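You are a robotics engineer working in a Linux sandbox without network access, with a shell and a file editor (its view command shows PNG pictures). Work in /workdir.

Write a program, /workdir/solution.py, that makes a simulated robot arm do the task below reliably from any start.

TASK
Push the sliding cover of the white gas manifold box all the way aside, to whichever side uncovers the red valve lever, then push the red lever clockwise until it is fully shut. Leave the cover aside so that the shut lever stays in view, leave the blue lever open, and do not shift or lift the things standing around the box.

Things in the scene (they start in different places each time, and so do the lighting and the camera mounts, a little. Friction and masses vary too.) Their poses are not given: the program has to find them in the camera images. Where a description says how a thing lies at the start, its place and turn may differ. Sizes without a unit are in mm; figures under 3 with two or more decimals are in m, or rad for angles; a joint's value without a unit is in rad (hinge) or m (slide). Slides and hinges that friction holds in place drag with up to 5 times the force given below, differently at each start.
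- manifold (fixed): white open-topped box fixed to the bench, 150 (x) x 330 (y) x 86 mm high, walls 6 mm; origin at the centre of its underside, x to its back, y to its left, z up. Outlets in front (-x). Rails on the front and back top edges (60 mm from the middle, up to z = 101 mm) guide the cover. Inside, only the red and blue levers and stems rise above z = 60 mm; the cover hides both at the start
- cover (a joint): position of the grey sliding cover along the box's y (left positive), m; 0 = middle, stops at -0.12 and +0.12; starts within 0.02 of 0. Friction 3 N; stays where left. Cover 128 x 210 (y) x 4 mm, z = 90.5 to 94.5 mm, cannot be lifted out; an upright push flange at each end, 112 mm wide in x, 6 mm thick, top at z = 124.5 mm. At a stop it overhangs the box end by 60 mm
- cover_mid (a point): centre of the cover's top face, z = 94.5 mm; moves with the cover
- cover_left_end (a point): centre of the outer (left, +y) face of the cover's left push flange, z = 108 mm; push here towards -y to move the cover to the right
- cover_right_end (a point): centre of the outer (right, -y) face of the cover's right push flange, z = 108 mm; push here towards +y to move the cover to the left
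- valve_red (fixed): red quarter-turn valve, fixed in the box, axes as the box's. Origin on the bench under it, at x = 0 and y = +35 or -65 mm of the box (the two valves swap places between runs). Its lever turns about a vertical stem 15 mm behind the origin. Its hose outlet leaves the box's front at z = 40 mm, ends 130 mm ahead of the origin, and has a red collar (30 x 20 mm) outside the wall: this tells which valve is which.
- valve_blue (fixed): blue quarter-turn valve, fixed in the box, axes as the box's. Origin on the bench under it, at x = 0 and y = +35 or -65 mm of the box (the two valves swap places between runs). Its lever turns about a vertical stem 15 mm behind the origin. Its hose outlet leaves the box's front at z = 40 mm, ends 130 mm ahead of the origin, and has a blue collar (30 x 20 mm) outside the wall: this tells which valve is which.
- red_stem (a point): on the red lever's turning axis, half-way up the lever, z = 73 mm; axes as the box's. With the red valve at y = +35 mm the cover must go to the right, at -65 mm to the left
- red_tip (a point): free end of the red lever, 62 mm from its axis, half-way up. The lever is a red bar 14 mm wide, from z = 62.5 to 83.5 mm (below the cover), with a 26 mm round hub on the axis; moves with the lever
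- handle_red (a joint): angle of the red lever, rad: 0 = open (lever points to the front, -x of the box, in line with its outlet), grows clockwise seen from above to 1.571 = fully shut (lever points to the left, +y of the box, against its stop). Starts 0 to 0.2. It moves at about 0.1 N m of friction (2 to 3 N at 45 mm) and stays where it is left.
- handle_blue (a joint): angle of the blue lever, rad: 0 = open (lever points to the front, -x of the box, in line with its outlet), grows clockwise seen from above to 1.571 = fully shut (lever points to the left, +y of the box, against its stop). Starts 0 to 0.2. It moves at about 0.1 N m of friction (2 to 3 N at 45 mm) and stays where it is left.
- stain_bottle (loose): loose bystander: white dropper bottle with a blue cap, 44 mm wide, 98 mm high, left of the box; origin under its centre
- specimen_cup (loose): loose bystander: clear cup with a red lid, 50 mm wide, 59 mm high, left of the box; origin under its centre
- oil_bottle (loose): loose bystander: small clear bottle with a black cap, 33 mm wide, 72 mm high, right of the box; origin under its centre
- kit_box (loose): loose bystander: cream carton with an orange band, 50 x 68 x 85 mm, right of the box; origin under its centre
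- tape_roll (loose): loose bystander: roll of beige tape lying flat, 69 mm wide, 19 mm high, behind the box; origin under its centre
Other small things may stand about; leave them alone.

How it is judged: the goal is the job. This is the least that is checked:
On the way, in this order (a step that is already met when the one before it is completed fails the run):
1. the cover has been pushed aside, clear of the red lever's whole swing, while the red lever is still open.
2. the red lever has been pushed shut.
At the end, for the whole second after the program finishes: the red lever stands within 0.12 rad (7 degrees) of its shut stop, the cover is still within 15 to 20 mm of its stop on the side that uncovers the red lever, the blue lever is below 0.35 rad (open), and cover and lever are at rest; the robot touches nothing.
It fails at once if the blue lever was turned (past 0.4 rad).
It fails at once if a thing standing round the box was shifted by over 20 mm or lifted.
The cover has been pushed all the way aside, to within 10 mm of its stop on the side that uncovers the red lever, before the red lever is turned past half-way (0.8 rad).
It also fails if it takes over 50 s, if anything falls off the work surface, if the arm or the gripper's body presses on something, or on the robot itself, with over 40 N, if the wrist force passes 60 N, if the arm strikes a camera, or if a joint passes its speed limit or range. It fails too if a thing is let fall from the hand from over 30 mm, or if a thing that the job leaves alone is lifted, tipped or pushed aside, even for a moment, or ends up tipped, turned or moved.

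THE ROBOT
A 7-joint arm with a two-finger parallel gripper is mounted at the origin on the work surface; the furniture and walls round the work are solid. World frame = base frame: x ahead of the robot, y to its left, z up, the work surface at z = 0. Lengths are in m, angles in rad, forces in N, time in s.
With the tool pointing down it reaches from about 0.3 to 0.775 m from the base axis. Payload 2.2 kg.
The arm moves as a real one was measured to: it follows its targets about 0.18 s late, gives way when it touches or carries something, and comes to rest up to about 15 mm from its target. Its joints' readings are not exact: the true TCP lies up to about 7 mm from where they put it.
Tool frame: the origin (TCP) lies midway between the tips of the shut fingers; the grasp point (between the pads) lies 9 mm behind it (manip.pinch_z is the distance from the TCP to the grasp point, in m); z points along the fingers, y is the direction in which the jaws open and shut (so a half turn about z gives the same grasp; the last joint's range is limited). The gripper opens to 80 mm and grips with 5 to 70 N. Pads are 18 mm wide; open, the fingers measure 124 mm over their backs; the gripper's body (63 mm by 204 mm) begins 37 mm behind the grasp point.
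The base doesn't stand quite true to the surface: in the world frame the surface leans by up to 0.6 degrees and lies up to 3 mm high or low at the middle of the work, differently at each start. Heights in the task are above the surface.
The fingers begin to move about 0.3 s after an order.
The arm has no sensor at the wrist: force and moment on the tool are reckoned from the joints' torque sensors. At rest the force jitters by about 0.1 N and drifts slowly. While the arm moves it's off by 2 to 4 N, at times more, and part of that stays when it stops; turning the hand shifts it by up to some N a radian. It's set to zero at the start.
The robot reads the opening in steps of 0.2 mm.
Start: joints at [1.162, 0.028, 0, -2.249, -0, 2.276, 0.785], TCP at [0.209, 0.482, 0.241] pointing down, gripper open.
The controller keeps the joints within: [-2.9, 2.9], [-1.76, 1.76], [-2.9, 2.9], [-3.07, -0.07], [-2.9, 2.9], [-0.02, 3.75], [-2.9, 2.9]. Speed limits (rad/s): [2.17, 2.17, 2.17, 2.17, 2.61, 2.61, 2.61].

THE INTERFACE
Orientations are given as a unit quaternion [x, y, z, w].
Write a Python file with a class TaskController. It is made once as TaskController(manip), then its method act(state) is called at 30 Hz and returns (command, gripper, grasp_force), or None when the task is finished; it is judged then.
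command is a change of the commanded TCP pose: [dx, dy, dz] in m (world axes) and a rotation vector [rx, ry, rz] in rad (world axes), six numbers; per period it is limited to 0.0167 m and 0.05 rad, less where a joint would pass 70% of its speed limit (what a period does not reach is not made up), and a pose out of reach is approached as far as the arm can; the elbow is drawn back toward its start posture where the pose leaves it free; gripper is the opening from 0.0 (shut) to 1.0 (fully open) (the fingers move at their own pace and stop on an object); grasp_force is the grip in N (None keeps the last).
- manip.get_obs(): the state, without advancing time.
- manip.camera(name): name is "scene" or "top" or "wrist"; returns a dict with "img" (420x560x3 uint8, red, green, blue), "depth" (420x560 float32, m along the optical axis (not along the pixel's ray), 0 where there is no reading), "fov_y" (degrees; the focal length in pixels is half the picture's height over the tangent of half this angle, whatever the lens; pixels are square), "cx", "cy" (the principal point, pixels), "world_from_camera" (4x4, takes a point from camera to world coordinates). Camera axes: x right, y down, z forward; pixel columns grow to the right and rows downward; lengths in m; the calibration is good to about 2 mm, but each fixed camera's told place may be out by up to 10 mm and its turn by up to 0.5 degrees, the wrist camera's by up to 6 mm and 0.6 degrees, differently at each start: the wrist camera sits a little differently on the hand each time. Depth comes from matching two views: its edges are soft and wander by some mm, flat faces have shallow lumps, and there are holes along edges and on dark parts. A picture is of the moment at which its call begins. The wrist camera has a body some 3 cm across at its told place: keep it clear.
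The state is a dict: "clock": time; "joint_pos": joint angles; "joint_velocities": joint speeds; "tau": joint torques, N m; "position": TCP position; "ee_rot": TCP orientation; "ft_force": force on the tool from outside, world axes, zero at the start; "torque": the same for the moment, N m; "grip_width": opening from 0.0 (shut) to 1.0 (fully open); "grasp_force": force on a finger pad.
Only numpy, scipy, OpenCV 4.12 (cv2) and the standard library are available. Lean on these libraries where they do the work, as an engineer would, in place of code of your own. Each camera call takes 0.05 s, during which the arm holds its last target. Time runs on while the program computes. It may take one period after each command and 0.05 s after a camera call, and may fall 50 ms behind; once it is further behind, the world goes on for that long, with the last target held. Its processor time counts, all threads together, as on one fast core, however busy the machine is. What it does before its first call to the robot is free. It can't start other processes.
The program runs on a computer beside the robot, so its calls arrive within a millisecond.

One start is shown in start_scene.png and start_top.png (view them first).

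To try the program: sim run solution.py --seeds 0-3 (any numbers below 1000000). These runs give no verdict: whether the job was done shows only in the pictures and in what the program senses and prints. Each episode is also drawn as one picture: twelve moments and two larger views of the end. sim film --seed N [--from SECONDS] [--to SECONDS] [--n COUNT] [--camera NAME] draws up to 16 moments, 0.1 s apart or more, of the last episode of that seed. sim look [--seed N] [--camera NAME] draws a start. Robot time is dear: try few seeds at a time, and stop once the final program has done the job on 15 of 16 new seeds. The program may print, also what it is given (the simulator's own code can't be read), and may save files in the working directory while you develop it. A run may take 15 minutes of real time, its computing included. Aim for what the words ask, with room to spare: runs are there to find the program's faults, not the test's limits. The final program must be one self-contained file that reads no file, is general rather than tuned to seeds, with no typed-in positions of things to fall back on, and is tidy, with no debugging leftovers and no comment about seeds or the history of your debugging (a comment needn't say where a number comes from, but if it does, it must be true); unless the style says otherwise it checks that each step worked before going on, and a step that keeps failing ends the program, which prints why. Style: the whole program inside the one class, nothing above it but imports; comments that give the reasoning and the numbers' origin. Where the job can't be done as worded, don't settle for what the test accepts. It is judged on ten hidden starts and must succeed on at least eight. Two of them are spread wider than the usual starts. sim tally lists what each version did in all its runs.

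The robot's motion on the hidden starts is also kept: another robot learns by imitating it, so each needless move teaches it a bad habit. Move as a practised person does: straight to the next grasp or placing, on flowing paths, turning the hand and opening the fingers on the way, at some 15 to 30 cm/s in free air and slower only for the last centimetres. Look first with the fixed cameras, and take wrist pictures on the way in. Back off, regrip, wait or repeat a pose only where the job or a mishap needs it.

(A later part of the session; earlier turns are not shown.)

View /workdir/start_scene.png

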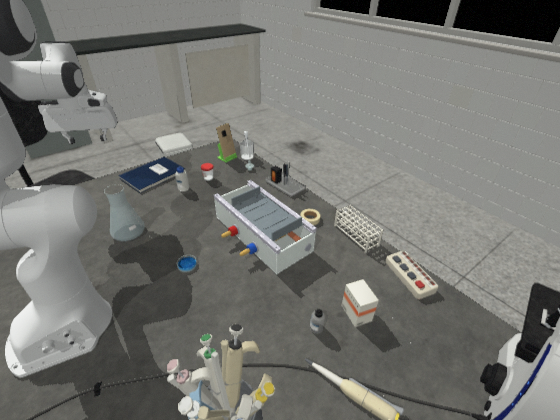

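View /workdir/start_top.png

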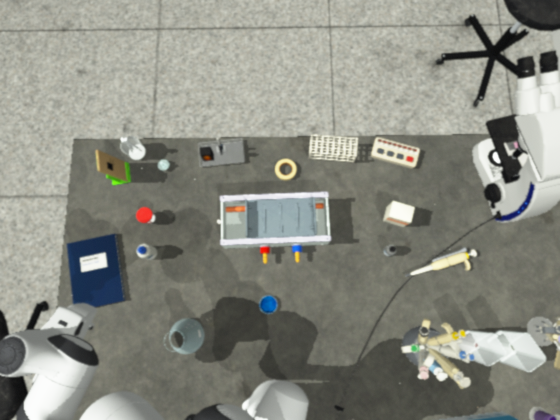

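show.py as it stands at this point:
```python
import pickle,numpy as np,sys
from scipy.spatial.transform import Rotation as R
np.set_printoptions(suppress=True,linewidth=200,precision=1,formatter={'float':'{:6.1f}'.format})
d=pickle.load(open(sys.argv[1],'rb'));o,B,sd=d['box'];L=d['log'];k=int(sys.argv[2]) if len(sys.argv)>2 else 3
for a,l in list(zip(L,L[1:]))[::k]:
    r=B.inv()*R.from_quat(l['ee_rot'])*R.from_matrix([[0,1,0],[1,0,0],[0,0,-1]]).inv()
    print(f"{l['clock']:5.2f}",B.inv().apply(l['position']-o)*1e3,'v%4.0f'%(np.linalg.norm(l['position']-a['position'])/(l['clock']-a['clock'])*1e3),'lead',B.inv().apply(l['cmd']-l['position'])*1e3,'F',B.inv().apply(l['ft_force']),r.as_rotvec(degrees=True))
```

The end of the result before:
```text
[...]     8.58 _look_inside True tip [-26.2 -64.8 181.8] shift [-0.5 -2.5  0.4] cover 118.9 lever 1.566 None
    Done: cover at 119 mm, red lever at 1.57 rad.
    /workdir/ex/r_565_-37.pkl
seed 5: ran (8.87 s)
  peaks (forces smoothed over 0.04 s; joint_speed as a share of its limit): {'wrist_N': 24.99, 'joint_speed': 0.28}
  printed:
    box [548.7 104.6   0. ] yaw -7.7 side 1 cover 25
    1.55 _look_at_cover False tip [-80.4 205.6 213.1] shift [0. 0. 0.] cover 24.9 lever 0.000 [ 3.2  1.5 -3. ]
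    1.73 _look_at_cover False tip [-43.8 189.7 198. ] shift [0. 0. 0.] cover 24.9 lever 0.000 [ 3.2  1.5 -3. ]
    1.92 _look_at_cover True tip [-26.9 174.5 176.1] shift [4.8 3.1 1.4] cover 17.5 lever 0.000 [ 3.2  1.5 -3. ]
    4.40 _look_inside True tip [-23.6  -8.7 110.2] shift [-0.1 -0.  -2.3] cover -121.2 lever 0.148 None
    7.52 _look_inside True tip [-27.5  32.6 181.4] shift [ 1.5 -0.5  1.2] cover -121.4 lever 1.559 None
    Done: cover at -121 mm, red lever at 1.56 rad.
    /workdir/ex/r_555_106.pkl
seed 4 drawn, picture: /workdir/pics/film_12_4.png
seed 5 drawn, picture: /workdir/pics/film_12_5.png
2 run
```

```bash
cd /workdir; python3 show.py ex/r_555_106.pkl;python3 show.py ex/r_565_-37.pkl; cat > pv.py <<'E'
import pickle,numpy as np,cv2,sys
I=[]
for f in sys.argv[1:]:
    for p in pickle.load(open(f,'rb'))['pics'][1:]:
        I.append(cv2.putText(p['img'][...,::-1].copy(),f"{f[5:-4]} {p['st']['clock']:.1f}",(5,30),0,1,(0,255,0),2))
I+=[I[0]*0]*(-len(I)%4)
cv2.imwrite('a.png',cv2.resize(np.vstack([np.hstack(I[i:i+4]) for i in range(0,len(I),4)]),None,fx=.7,fy=.7,interpolation=cv2.INTER_AREA))
E
python3 pv.py ex/r_555_106.pkl ex/r_565_-37.pkl
```

View /workdir/a.png

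View /workdir/pics/film_12_5.png

```text
 0.08 [-393.3  326.2  241.7] v   0 lead [   7.4   -2.9   -0.2] F [  -0.1   -0.2   -0.1] [   0.1   -0.0  -15.8]
 0.18 [-392.9  326.1  241.7] v  11 lead [  18.4   -7.2   -0.4] F [  -0.9   -0.0    0.8] [   0.1   -0.0  -15.8]
 0.28 [-388.9  325.0  241.7] v  59 lead [  29.0  -12.5   -0.9] F [  -1.9   -2.1    0.2] [   0.1   -0.0  -16.2]
 0.38 [-378.9  321.6  241.6] v 130 lead [  36.9  -16.5   -1.4] F [  -0.2    0.9   -0.0] [   0.0   -0.0  -16.3]
 0.48 [-363.9  315.4  241.1] v 177 lead [  51.2  -20.9   -1.9] F [  -0.9    0.5   -0.8] [  -0.3    0.0  -16.1]
 0.58 [-344.0  306.3  240.5] v 243 lead [  61.3  -21.8   -2.7] F [  -2.7    0.4   -0.6] [  -0.7    0.0  -15.5]
 0.68 [-317.9  294.2  239.8] v 307 lead [  63.5  -18.5   -4.2] F [   1.2   -0.2   -1.1] [  -1.2    0.0  -14.7]
 0.78 [-288.4  281.7  239.2] v 322 lead [  60.0  -15.3   -6.6] F [   1.0   -1.7    1.0] [  -1.7   -0.0  -13.8]
 0.88 [-259.6  270.5  237.9] v 301 lead [  59.0  -14.3   -7.9] F [   0.2   -0.3   -1.3] [  -2.3   -0.1  -12.8]
 0.98 [-233.0  260.4  235.5] v 282 lead [  61.2  -15.2   -8.1] F [   0.2    0.6    0.4] [  -3.1   -0.1  -11.6]
 1.08 [-206.7  250.6  232.7] v 285 lead [  62.2  -16.2   -8.8] F [   0.7   -0.1   -0.2] [  -3.9   -0.2  -10.2]
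 1.18 [-179.6  240.3  229.8] v 293 lead [  60.9  -16.0  -10.5] F [   0.2    0.8    0.1] [  -4.6   -0.3   -8.9]
 1.28 [-152.8  229.7  226.5] v 289 lead [  59.0  -15.3  -12.7] F [  -0.3   -0.9    0.0] [  -5.4   -0.3   -7.7]
 1.38 [-127.1  219.4  222.2] v 277 lead [  57.7  -15.0  -15.2] F [  -0.9   -0.5   -0.3] [  -6.1   -0.4   -6.5]
 1.48 [-102.4  209.6  217.0] v 268 lead [  55.7  -15.1  -18.8] F [  -1.1   -1.0    0.5] [  -6.8   -0.4   -5.4]
 1.63 [ -67.6  195.2  206.4] v 258 lead [  43.5  -12.1  -24.7] F [   1.5    1.1   -0.2] [  -7.7   -0.5   -4.0]
 1.73 [ -49.9  187.2  197.7] v 198 lead [  33.3   -8.6  -28.7] F [  -0.7   -0.0   -0.2] [  -8.2   -0.3   -3.3]
 1.88 [ -30.8  176.6  181.2] v 161 lead [   8.3    2.1  -33.0] F [   0.7   -0.8   -0.6] [  -9.2    0.2   -2.6]
 2.03 [ -24.9  173.0  161.1] v 140 lead [   1.5   -4.1  -36.0] F [   0.6   -0.1   -1.4] [  -9.8    0.3   -2.3]
 2.13 [ -25.2  174.3  147.6] v 140 lead [   3.9  -18.1  -36.3] F [  -0.2    0.1    0.3] [ -10.0    0.3   -2.0]
 2.23 [ -24.2  171.6  131.5] v 179 lead [   1.5  -21.0  -24.8] F [  -2.7    1.2    0.5] [ -10.1    0.2   -1.9]
 2.33 [ -22.0  162.8  115.8] v 174 lead [  -3.8  -14.7   -9.4] F [   2.0   -0.1   -0.8] [ -10.4    0.2   -1.9]
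 2.43 [ -20.5  154.1  106.4] v 103 lead [  -7.1  -13.7   -0.1] F [   0.4    0.6   -0.8] [ -10.5    0.2   -2.0]
 2.53 [ -20.2  148.8  103.0] v  50 lead [  -9.1  -19.6    6.0] F [   0.2   -0.0    1.6] [ -10.6    0.2   -2.0]
 2.63 [ -20.3  143.6  101.8] v  60 lead [ -10.2  -24.3    9.3] F [   1.0    0.2   -1.3] [ -10.7    0.2   -2.0]
 2.73 [ -21.0  135.8  102.9] v  89 lead [ -10.6  -23.8    7.7] F [   0.0    0.3   -1.2] [ -10.7    0.1   -2.0]
 2.83 [ -21.3  130.9  104.0] v   5 lead [ -11.8  -37.8    8.4] F [   2.6    8.1   -2.8] [ -10.2   -0.1   -1.8]
 2.93 [ -21.3  130.3  104.0] v  11 lead [ -13.6  -58.4    9.4] F [   4.3   14.4   -4.4] [  -9.5   -0.7   -1.5]
 3.03 [ -21.2  124.2  104.0] v  93 lead [ -15.2  -69.5   10.7] F [   3.2   13.8   -4.7] [  -9.1   -1.1   -1.2]
 3.13 [ -21.0  109.4  103.9] v 170 lead [ -17.1  -66.5   12.1] F [   4.4   13.4   -4.9] [  -8.9   -1.2   -1.1]
 3.23 [ -20.8   91.2  103.7] v 181 lead [ -19.2  -60.3   13.6] F [   6.0   11.6   -8.3] [  -9.0   -1.1   -1.1]
 3.33 [ -20.7   74.9  103.8] v 153 lead [ -21.0  -58.0   14.8] F [   6.1   12.3  -10.5] [  -9.0   -1.2   -1.2]
 3.43 [ -20.7   61.1  104.0] v 134 lead [ -22.4  -58.1   15.5] F [   7.4   12.4  -10.7] [  -9.0   -1.3   -1.1]
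 3.53 [ -21.4   47.9  104.9] v 132 lead [ -22.4  -56.4   14.6] F [   6.4   13.1   -9.8] [  -9.1   -1.4   -1.1]
 3.63 [ -22.4   34.9  106.1] v 128 lead [ -21.9  -52.6   13.0] F [   6.4   12.5  -10.1] [  -9.1   -1.4   -1.0]
 3.73 [ -23.2   23.1  107.1] v 114 lead [ -21.5  -48.0   11.7] F [   7.2   12.0  -11.4] [  -9.1   -1.4   -1.0]
 3.83 [ -23.9   13.2  107.8] v  92 lead [ -21.2  -43.9   10.8] F [   8.7   10.8   -8.9] [  -9.1   -1.4   -1.0]
 3.93 [ -24.3    5.5  108.3] v  70 lead [ -21.1  -40.8    9.9] F [   8.6   11.6   -8.7] [  -9.1   -1.5   -1.0]
 4.03 [ -24.7   -0.4  108.7] v  54 lead [ -20.9  -38.7    9.3] F [   9.5   11.7   -7.0] [  -9.1   -1.5   -0.9]
 4.13 [ -25.0   -5.1  108.9] v  44 lead [ -21.1  -37.6    8.8] F [   9.1   11.7   -8.4] [  -9.1   -1.6   -0.9]
 4.23 [ -25.0   -7.8  108.9] v   2 lead [ -21.5  -41.2    8.5] F [   7.9   12.7   -8.2] [  -9.0   -1.7   -0.8]
 4.33 [ -25.1   -8.0  108.9] v   4 lead [ -21.8  -47.4    8.3] F [   8.4   18.0   -8.1] [  -8.9   -1.9   -0.6]
 4.48 [ -25.1   -8.2  108.9] v   1 lead [ -10.5  -19.2    8.7] F [   9.3   22.8   -7.4] [  -8.5   -2.3   -0.3]
 4.58 [ -25.2   -7.4  109.0] v  13 lead [  -6.1    8.3    8.0] F [   7.2    6.7   -2.4] [  -8.4   -2.3   -0.2]
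 4.68 [ -27.6   -6.3  109.8] v  40 lead [  -1.1   24.9    0.9] F [   1.9   -1.4   -0.3] [  -8.8   -1.4   -0.1]
 4.78 [ -30.2    0.5  111.5] v 100 lead [   1.2   22.8  -19.7] F [   2.7   -2.0   -0.8] [  -9.1   -0.6    0.2]
 4.88 [ -31.8   12.4  111.4] v 122 lead [   4.0    4.7  -39.0] F [  -1.0   -0.0    1.0] [  -9.0   -0.5    0.4]
 4.98 [ -34.7   18.6  102.0] v 134 lead [  11.1   -1.2  -39.3] F [  -0.1   -0.0    2.1] [  -9.2   -0.1    0.5]
 5.08 [ -35.2   17.9   85.6] v 172 lead [  11.8    6.8  -17.9] F [  -0.1   -0.1    1.5] [  -9.5    0.2    0.5]
 5.18 [ -33.8   17.2   71.5] v 117 lead [   9.4   14.4    0.9] F [   0.0   -0.9   -0.7] [  -9.8    0.5    0.5]
 5.28 [ -31.2   20.1   66.6] v  57 lead [   4.6   16.7    6.9] F [   1.4   -1.5   -1.2] [  -9.9    0.5    0.5]
 5.38 [ -30.9   21.1   66.9] v   9 lead [   6.2   29.0    6.1] F [   1.0   -6.3   -4.8] [ -10.0    0.7    0.2]
 5.48 [ -31.1   21.7   67.0] v   5 lead [   7.1   44.4    7.5] F [   1.6  -13.2   -5.7] [ -10.2    0.9   -0.1]
 5.58 [ -31.2   22.3   67.3] v   9 lead [   8.3   61.8    7.9] F [   0.9  -18.4   -5.8] [ -10.6    1.3   -0.6]
 5.68 [ -31.4   26.7   67.6] v  67 lead [  11.5   69.5    8.3] F [  -0.0  -19.2   -4.4] [ -11.0    1.8   -0.9]
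 5.78 [ -29.6   36.6   68.1] v 112 lead [  16.1   63.8    8.2] F [  -0.7  -20.4   -2.7] [ -11.3    1.9   -1.1]
 5.88 [ -26.0   46.3   69.3] v  98 lead [  22.7   55.3    6.0] F [  -3.3  -16.7   -1.0] [ -11.6    1.9   -1.1]
 5.98 [ -22.6   55.7   71.7] v 106 lead [  31.0   41.4    1.0] F [  -6.0  -13.0    0.5] [ -11.7    1.9   -0.8]
 6.08 [ -17.8   64.4   73.7] v  96 lead [  33.2   25.7   -2.7] F [  -7.0  -10.9   -0.7] [ -11.7    1.8   -0.4]
 6.18 [ -11.3   68.0   73.9] v  66 lead [  29.8   20.3   -3.0] F [  -9.8  -11.5    3.4] [ -11.8    1.6   -0.4]
 6.28 [  -9.1   68.3   74.1] v  14 lead [  36.8   19.7   -5.1] F [ -12.4  -10.4    1.1] [ -12.0    1.9   -0.5]
 6.38 [  -8.8   68.1   74.2] v   3 lead [  28.1   15.4   -4.7] F [ -18.3   -9.2    6.6] [ -12.3    2.2   -0.6]
 6.48 [  -9.0   67.9   74.2] v   9 lead [   8.9    5.2   -0.4] F [ -15.3   -6.4    7.6] [ -12.7    2.7   -0.6]
 6.58 [  -9.4   67.7   74.2] v   5 lead [  -0.6   -0.3   11.7] F [  -9.5   -5.0    5.1] [ -12.6    2.7   -0.6]
 6.68 [  -9.7   67.6   74.5] v   7 lead [  -7.2   -4.1   34.0] F [  -1.4   -2.4   -2.0] [ -12.2    2.2   -0.6]
 6.78 [  -8.9   68.8   79.5] v  87 lead [ -14.1   -9.7   52.4] F [   1.2   -0.7   -4.0] [ -11.5    1.3   -0.6]
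 6.88 [  -7.2   70.2   95.7] v 196 lead [ -20.2  -14.6   51.7] F [   0.3   -0.1   -1.4] [ -10.8    0.4   -0.7]
 6.98 [  -8.3   69.6  118.6] v 239 lead [ -20.3  -18.3   43.1] F [  -0.5   -0.9   -2.2] [ -10.2   -0.2   -1.0]
 7.08 [ -11.7   67.0  141.2] v 222 lead [ -18.9  -24.8   33.8] F [   0.5   -1.4   -0.6] [  -9.9   -0.5   -1.4]
 7.18 [ -15.2   62.3  159.9] v 183 lead [ -19.9  -32.2   20.7] F [  -0.3   -0.2   -0.3] [  -9.7   -0.5   -1.6]
 7.28 [ -18.4   53.7  173.3] v 155 lead [ -20.3  -29.8    8.0] F [  -0.1    0.1   -2.2] [  -9.7   -0.5   -1.8]
 7.38 [ -22.0   42.4  180.2] v 128 lead [ -16.8  -16.0   -0.1] F [   2.6   -1.2   -0.4] [  -9.7   -0.5   -1.9]
 7.48 [ -26.3   33.9  181.6] v  77 lead [  -9.2   -3.6   -1.4] F [   1.2    0.7    0.0] [  -9.8   -0.2   -2.0]
 0.08 [-464.9  424.5  240.0] v   0 lead [   6.5   -8.7   -0.1] F [   0.1   -0.0   -0.0] [   0.1   -0.0  -10.3]
 0.18 [-464.5  424.4  240.0] v  11 lead [  15.7  -22.7   -0.2] F [  -0.2    0.6    1.2] [   0.1   -0.0  -10.4]
 0.28 [-460.4  422.4  239.1] v  69 lead [  17.2  -33.3    2.2] F [  -0.1    2.4    2.7] [  -0.0   -0.0  -10.8]
 0.38 [-452.0  414.2  237.1] v 137 lead [  17.9  -40.9    6.2] F [   0.4    2.4   -1.7] [  -0.4    0.0  -11.3]
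 0.48 [-442.1  402.1  237.0] v 166 lead [  25.0  -53.4    5.2] F [   0.5    3.2   -0.0] [  -0.7    0.1  -11.5]
 0.58 [-431.1  387.0  238.5] v 206 lead [  34.5  -67.4    1.5] F [   0.0    4.5   -0.9] [  -0.7    0.2  -11.5]
 0.68 [-414.0  365.3  239.1] v 310 lead [  32.4  -70.8    0.4] F [  -1.5    5.1   -1.9] [  -0.6    0.3  -11.4]
 0.78 [-392.2  338.1  238.7] v 355 lead [  23.9  -65.5    0.4] F [   3.7    2.1    0.4] [  -0.5    0.3  -11.3]
 0.88 [-373.2  310.7  238.3] v 320 lead [  23.0  -60.9   -0.6] F [   2.1    2.9    0.1] [  -0.2    0.4  -11.2]
 0.98 [-357.8  285.5  238.1] v 288 lead [  27.8  -60.5   -1.8] F [   1.5    3.2    0.0] [   0.2    0.5  -10.8]
 1.08 [-341.4  261.2  237.4] v 301 lead [  28.5  -59.6   -2.0] F [   1.1    2.4   -0.1] [   0.7    0.4  -10.3]
 1.18 [-322.9  236.1  236.1] v 315 lead [  25.9  -56.6   -1.4] F [   3.6    2.5    1.6] [   1.1    0.5   -9.9]
 1.28 [-304.9  211.2  234.9] v 302 lead [  25.6  -54.2   -1.3] F [   1.2    2.2    1.1] [   1.6    0.5   -9.4]
 1.38 [-288.2  187.3  234.0] v 288 lead [  27.4  -53.6   -2.1] F [   2.6    2.0   -0.5] [   2.1    0.6   -8.9]
 1.48 [-271.4  163.9  233.1] v 290 lead [  28.3  -52.9   -3.0] F [   1.3    1.8    0.1] [   2.7    0.6   -8.4]
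 1.58 [-254.0  140.3  231.8] v 295 lead [  28.2  -51.3   -3.4] F [   1.1    1.1    0.5] [   3.3    0.7   -7.9]
 1.68 [-236.9  116.8  230.3] v 288 lead [  29.1  -49.9   -3.7] F [   1.5    1.5   -1.3] [   4.0    0.7   -7.3]
 1.78 [-221.7   93.7  228.7] v 273 lead [  34.4  -48.9   -4.3] F [   2.6    3.5    0.1] [   4.8    0.7   -6.8]
 1.88 [-207.9   70.7  227.1] v 268 lead [  42.3  -47.3   -5.4] F [   0.5    0.7    0.6] [   5.8    0.6   -6.1]
 1.98 [-192.7   47.6  226.0] v 284 lead [  46.0  -44.6   -8.4] F [   3.2    2.6   -1.4] [   6.7    0.2   -5.3]
 2.08 [-175.5   25.3  224.9] v 278 lead [  46.6  -44.1  -11.4] F [   2.5    1.0   -0.5] [   7.3   -0.1   -4.6]
 2.18 [-158.2    4.6  222.3] v 268 lead [  47.4  -45.9  -12.0] F [   1.0    2.6    0.9] [   8.0   -0.2   -4.1]
 2.28 [-141.1  -15.9  218.7] v 272 lead [  47.6  -46.6  -11.8] F [  -1.3    2.1    1.2] [   8.7   -0.1   -3.7]
 2.38 [-123.6  -36.9  215.0] v 278 lead [  45.9  -45.6  -13.0] F [   1.3    0.8    0.0] [   9.2   -0.1   -3.4]
 2.48 [-105.8  -57.8  211.5] v 275 lead [  42.9  -44.0  -15.6] F [   1.5    2.7   -0.3] [   9.6   -0.4   -3.1]
 2.58 [ -88.9  -78.1  207.2] v 263 lead [  40.7  -42.0  -18.4] F [   1.4    2.5    0.2] [   9.9   -0.8   -2.9]
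 2.68 [ -73.6  -97.8  201.9] v 255 lead [  37.5  -35.5  -21.5] F [  -0.9    1.8   -0.2] [   9.9   -1.0   -2.6]
 2.83 [ -53.9 -124.3  192.4] v 193 lead [  36.3  -21.7  -25.7] F [   3.0   -0.7   -0.6] [   9.6   -1.0   -2.3]
 2.93 [ -42.0 -135.3  185.4] v 176 lead [  30.4  -14.2  -28.5] F [   1.2    1.1   -0.9] [   9.6   -1.0   -2.0]
 3.03 [ -30.6 -143.1  176.5] v 158 lead [  14.4    0.0  -32.3] F [   0.8   -0.5    0.9] [   9.4   -0.9   -1.7]
 3.13 [ -24.5 -145.6  164.5] v 136 lead [   7.5    7.6  -34.3] F [   2.2   -0.0    1.2] [   9.2   -0.4   -1.5]
 3.23 [ -24.5 -141.6  150.0] v 156 lead [   9.6    4.9  -35.2] F [   2.9   -0.0   -1.1] [   9.2    0.4   -1.2]
 3.33 [ -24.2 -135.9  135.7] v 153 lead [   8.2    2.6  -30.6] F [   2.8    1.1    0.0] [   9.2    0.6   -1.0]
 3.43 [ -24.0 -132.0  121.6] v 141 lead [   7.8    6.6  -20.4] F [   5.2    0.4   -0.3] [   9.1    0.8   -0.9]
 3.53 [ -24.4 -128.8  110.0] v 108 lead [   8.1   12.7   -7.9] F [   2.1    0.6    0.3] [   9.0    0.9   -0.8]
 3.63 [ -24.2 -123.4  103.5] v  80 lead [   7.0   15.3    0.6] F [   4.0    2.0   -1.7] [   8.9    1.0   -0.4]
 3.73 [ -23.0 -115.5  101.7] v  83 lead [   3.5   15.2    4.6] F [   2.4    0.3    0.5] [   9.2    0.9    0.3]
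 3.83 [ -21.8 -107.4  101.0] v  83 lead [   0.6   16.3    7.3] F [   2.1    1.0    0.5] [   9.4    0.7    0.7]
 3.93 [ -20.9 -100.2  101.2] v  43 lead [  -1.8   24.9    8.5] F [  -1.2   -8.2   -0.0] [   9.5    0.6    0.7]
 4.03 [ -21.0  -99.7  101.3] v   8 lead [  -2.7   51.7   10.0] F [  -0.1  -10.0   -2.7] [   9.3    0.7    0.4]
 4.13 [ -21.0  -94.1  101.3] v  95 lead [  -4.1   67.7   11.7] F [   1.0  -13.4   -1.8] [   9.1    0.7    0.1]
 4.23 [ -21.1  -76.9  101.3] v 202 lead [  -5.4   62.4   13.4] F [   0.4  -12.2   -3.9] [   9.1    0.8    0.1]
 4.33 [ -21.2  -55.5  101.4] v 211 lead [  -6.6   52.0   15.0] F [   2.2  -10.3   -5.4] [   9.1    0.8    0.2]
 4.43 [ -21.2  -37.4  101.4] v 164 lead [  -7.7   47.0   16.6] F [   4.0   -8.4   -5.9] [   9.0    0.7    0.3]
 4.53 [ -21.4  -23.9  101.5] v 123 lead [  -8.7   45.7   18.1] F [   4.1   -9.8   -8.8] [   8.9    0.6    0.2]
 4.63 [ -21.5  -12.7  101.6] v 108 lead [  -9.7   42.3   19.6] F [   7.1  -10.4   -9.9] [   8.8    0.4    0.1]
 4.73 [ -21.7   -2.8  101.7] v  95 lead [  -7.5   24.0   21.0] F [   7.7   -9.2   -7.7] [   8.7    0.3   -0.0]
 4.83 [ -21.9    4.6  102.3] v  55 lead [  -2.4  -13.8   20.5] F [   6.1   -6.8   -7.7] [   8.7    0.2   -0.0]
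 4.93 [ -21.0    2.9  105.0] v  61 lead [  -4.9  -28.1   17.6] F [   1.0    3.1   -0.4] [   8.8    0.0   -0.2]
 5.03 [ -18.7   -4.3  112.2] v 124 lead [ -11.7  -37.2    8.0] F [   2.1    3.9   -0.8] [   9.2   -0.2   -0.9]
 5.13 [ -17.5  -18.4  117.6] v 166 lead [ -16.8  -41.5    6.3] F [   1.6    2.6   -1.4] [   9.5   -0.5   -1.4]
 5.23 [ -19.5  -37.3  119.0] v 199 lead [ -16.0  -41.0    9.4] F [   2.5   -0.4   -1.5] [   9.6   -0.5   -1.8]
 5.33 [ -22.7  -57.1  120.3] v 200 lead [ -14.0  -33.0    4.7] F [   2.0    2.1   -1.0] [   9.5   -0.3   -1.9]
 5.48 [ -26.1  -82.8  122.9] v 161 lead [ -11.2  -10.2  -16.5] F [   2.7    0.7   -0.8] [   9.6   -0.4   -2.1]
 5.58 [ -28.9  -92.7  121.1] v  85 lead [  -5.5    3.5  -31.9] F [   3.4    0.6   -1.0] [   9.7   -0.2   -2.0]
 5.68 [ -33.0  -94.1  114.0] v  98 lead [   3.3    6.7  -38.7] F [   1.8    1.1    0.6] [   9.6    0.2   -1.6]
 5.78 [ -34.2  -90.1  101.4] v 150 lead [   5.7    2.0  -32.8] F [   2.5    1.9   -0.8] [   9.4    0.4   -1.2]
 5.88 [ -35.6  -86.0   86.0] v 157 lead [  10.7    0.5  -16.4] F [   0.8    0.9    0.3] [   9.1    0.6   -0.9]
 5.98 [ -36.8  -84.4   74.2] v  95 lead [  14.4    6.0   -3.1] F [   3.2    0.8    2.8] [   8.8    0.8   -0.8]
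 6.08 [ -33.1  -82.5   72.3] v  44 lead [   7.3   10.9   -4.6] F [   3.1    0.2   -2.1] [   8.9    0.6   -0.6]
 6.18 [ -31.9  -77.7   72.2] v  55 lead [   8.0   10.5   -4.3] F [   2.7   -0.8   -0.8] [   9.1    0.5   -0.2]
 6.28 [ -31.7  -71.8   72.2] v  55 lead [   8.1   10.5   -4.6] F [   1.1   -4.5    0.0] [   9.3    0.5    0.3]
 6.38 [ -31.6  -70.6   72.0] v   3 lead [   8.9   25.6   -4.4] F [  -0.5   -7.9    3.6] [   9.4    0.4    0.4]
 6.48 [ -31.5  -67.9   72.0] v  47 lead [  10.0   34.8   -4.6] F [   0.2   -7.3    0.7] [   9.5    0.4    0.3]
 6.58 [ -30.1  -59.7   72.1] v  94 lead [   8.9   32.8   -4.8] F [   2.0   -7.1   -1.0] [   9.7    0.2    0.1]
 6.68 [ -28.0  -50.6   71.9] v  91 lead [  11.0   28.8   -4.3] F [   3.4   -6.4   -0.3] [   9.8   -0.1   -0.1]
 6.78 [ -27.9  -41.8   71.5] v  87 lead [  19.8   22.0   -3.8] F [   1.0   -4.7    0.8] [  10.0   -0.0   -0.0]
 6.88 [ -25.5  -34.5   71.8] v  74 lead [  24.4   15.7   -4.6] F [   1.2   -4.8   -1.8] [  10.0   -0.0    0.1]
 6.98 [ -20.1  -30.1   71.9] v  68 lead [  23.7   11.2   -4.7] F [   0.7   -4.7   -1.6] [   9.9   -0.3    0.1]
 7.08 [ -14.3  -27.6   71.8] v  59 lead [  21.8    8.2   -4.7] F [  -0.8   -3.6    1.3] [   9.8   -0.4    0.2]
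 7.18 [  -9.7  -26.3   71.6] v  43 lead [  21.3    6.2   -4.2] F [   0.2   -1.9    0.8] [   9.8   -0.3    0.2]
 7.28 [  -7.5  -25.7   71.5] v   4 lead [  26.5    5.7   -4.0] F [  -6.8   -2.7    7.5] [   9.8   -0.0    0.2]
 7.38 [  -7.5  -25.8   71.8] v   4 lead [  22.1    4.5   -4.5] F [  -8.8   -1.3    4.4] [   9.8    0.5    0.2]
 7.48 [  -7.8  -25.9   71.9] v   8 lead [   6.7    1.5   -0.3] F [  -8.5   -2.1    3.1] [   9.8    1.2    0.2]
 7.58 [  -8.0  -26.0   71.8] v   3 lead [  -2.5   -0.3   12.2] F [  -6.5   -1.0    2.9] [  10.0    1.2    0.2]
 7.68 [  -8.3  -25.9   72.5] v  12 lead [  -8.9   -2.0   33.3] F [   0.4   -0.4   -4.4] [  10.1    1.2    0.1]
 7.78 [  -6.9  -25.3   78.4] v  93 lead [ -17.4   -4.5   49.2] F [   3.5    1.4   -5.0] [  10.2    0.7    0.2]
 7.88 [  -6.3  -25.0   93.8] v 182 lead [ -20.3   -6.0   50.7] F [   4.6    1.6   -2.7] [  10.2    0.0    0.4]
 7.98 [  -8.5  -25.1  115.5] v 231 lead [ -18.7  -10.9   43.8] F [   2.3    1.5   -1.4] [  10.3   -0.3    0.5]
 8.08 [ -11.2  -26.2  138.2] v 223 lead [ -18.0  -19.4   34.1] F [   1.9    1.4   -1.2] [  10.5   -0.6    0.5]
 8.18 [ -14.0  -30.2  157.5] v 188 lead [ -18.8  -29.5   21.6] F [   2.3    2.3    0.2] [  10.6   -0.7    0.6]
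 8.28 [ -17.2  -39.1  171.8] v 168 lead [ -18.0  -29.2    9.1] F [   1.2    1.6    0.1] [  10.6   -0.7    0.3]
 8.38 [ -20.9  -51.7  180.0] v 147 lead [ -14.4  -16.7    0.1] F [   2.5    1.0   -0.4] [  10.5   -0.7   -0.5]
 8.48 [ -24.3  -61.8  182.6] v  87 lead [  -9.6   -3.8   -2.7] F [   2.1    0.7   -0.0] [  10.3   -0.5   -1.3]
 8.58 [ -26.2  -64.8  181.8] v  21 lead [  -6.7   -0.3   -1.3] F [   3.6   -0.7   -2.0] [  10.3   -0.4   -1.6]
```

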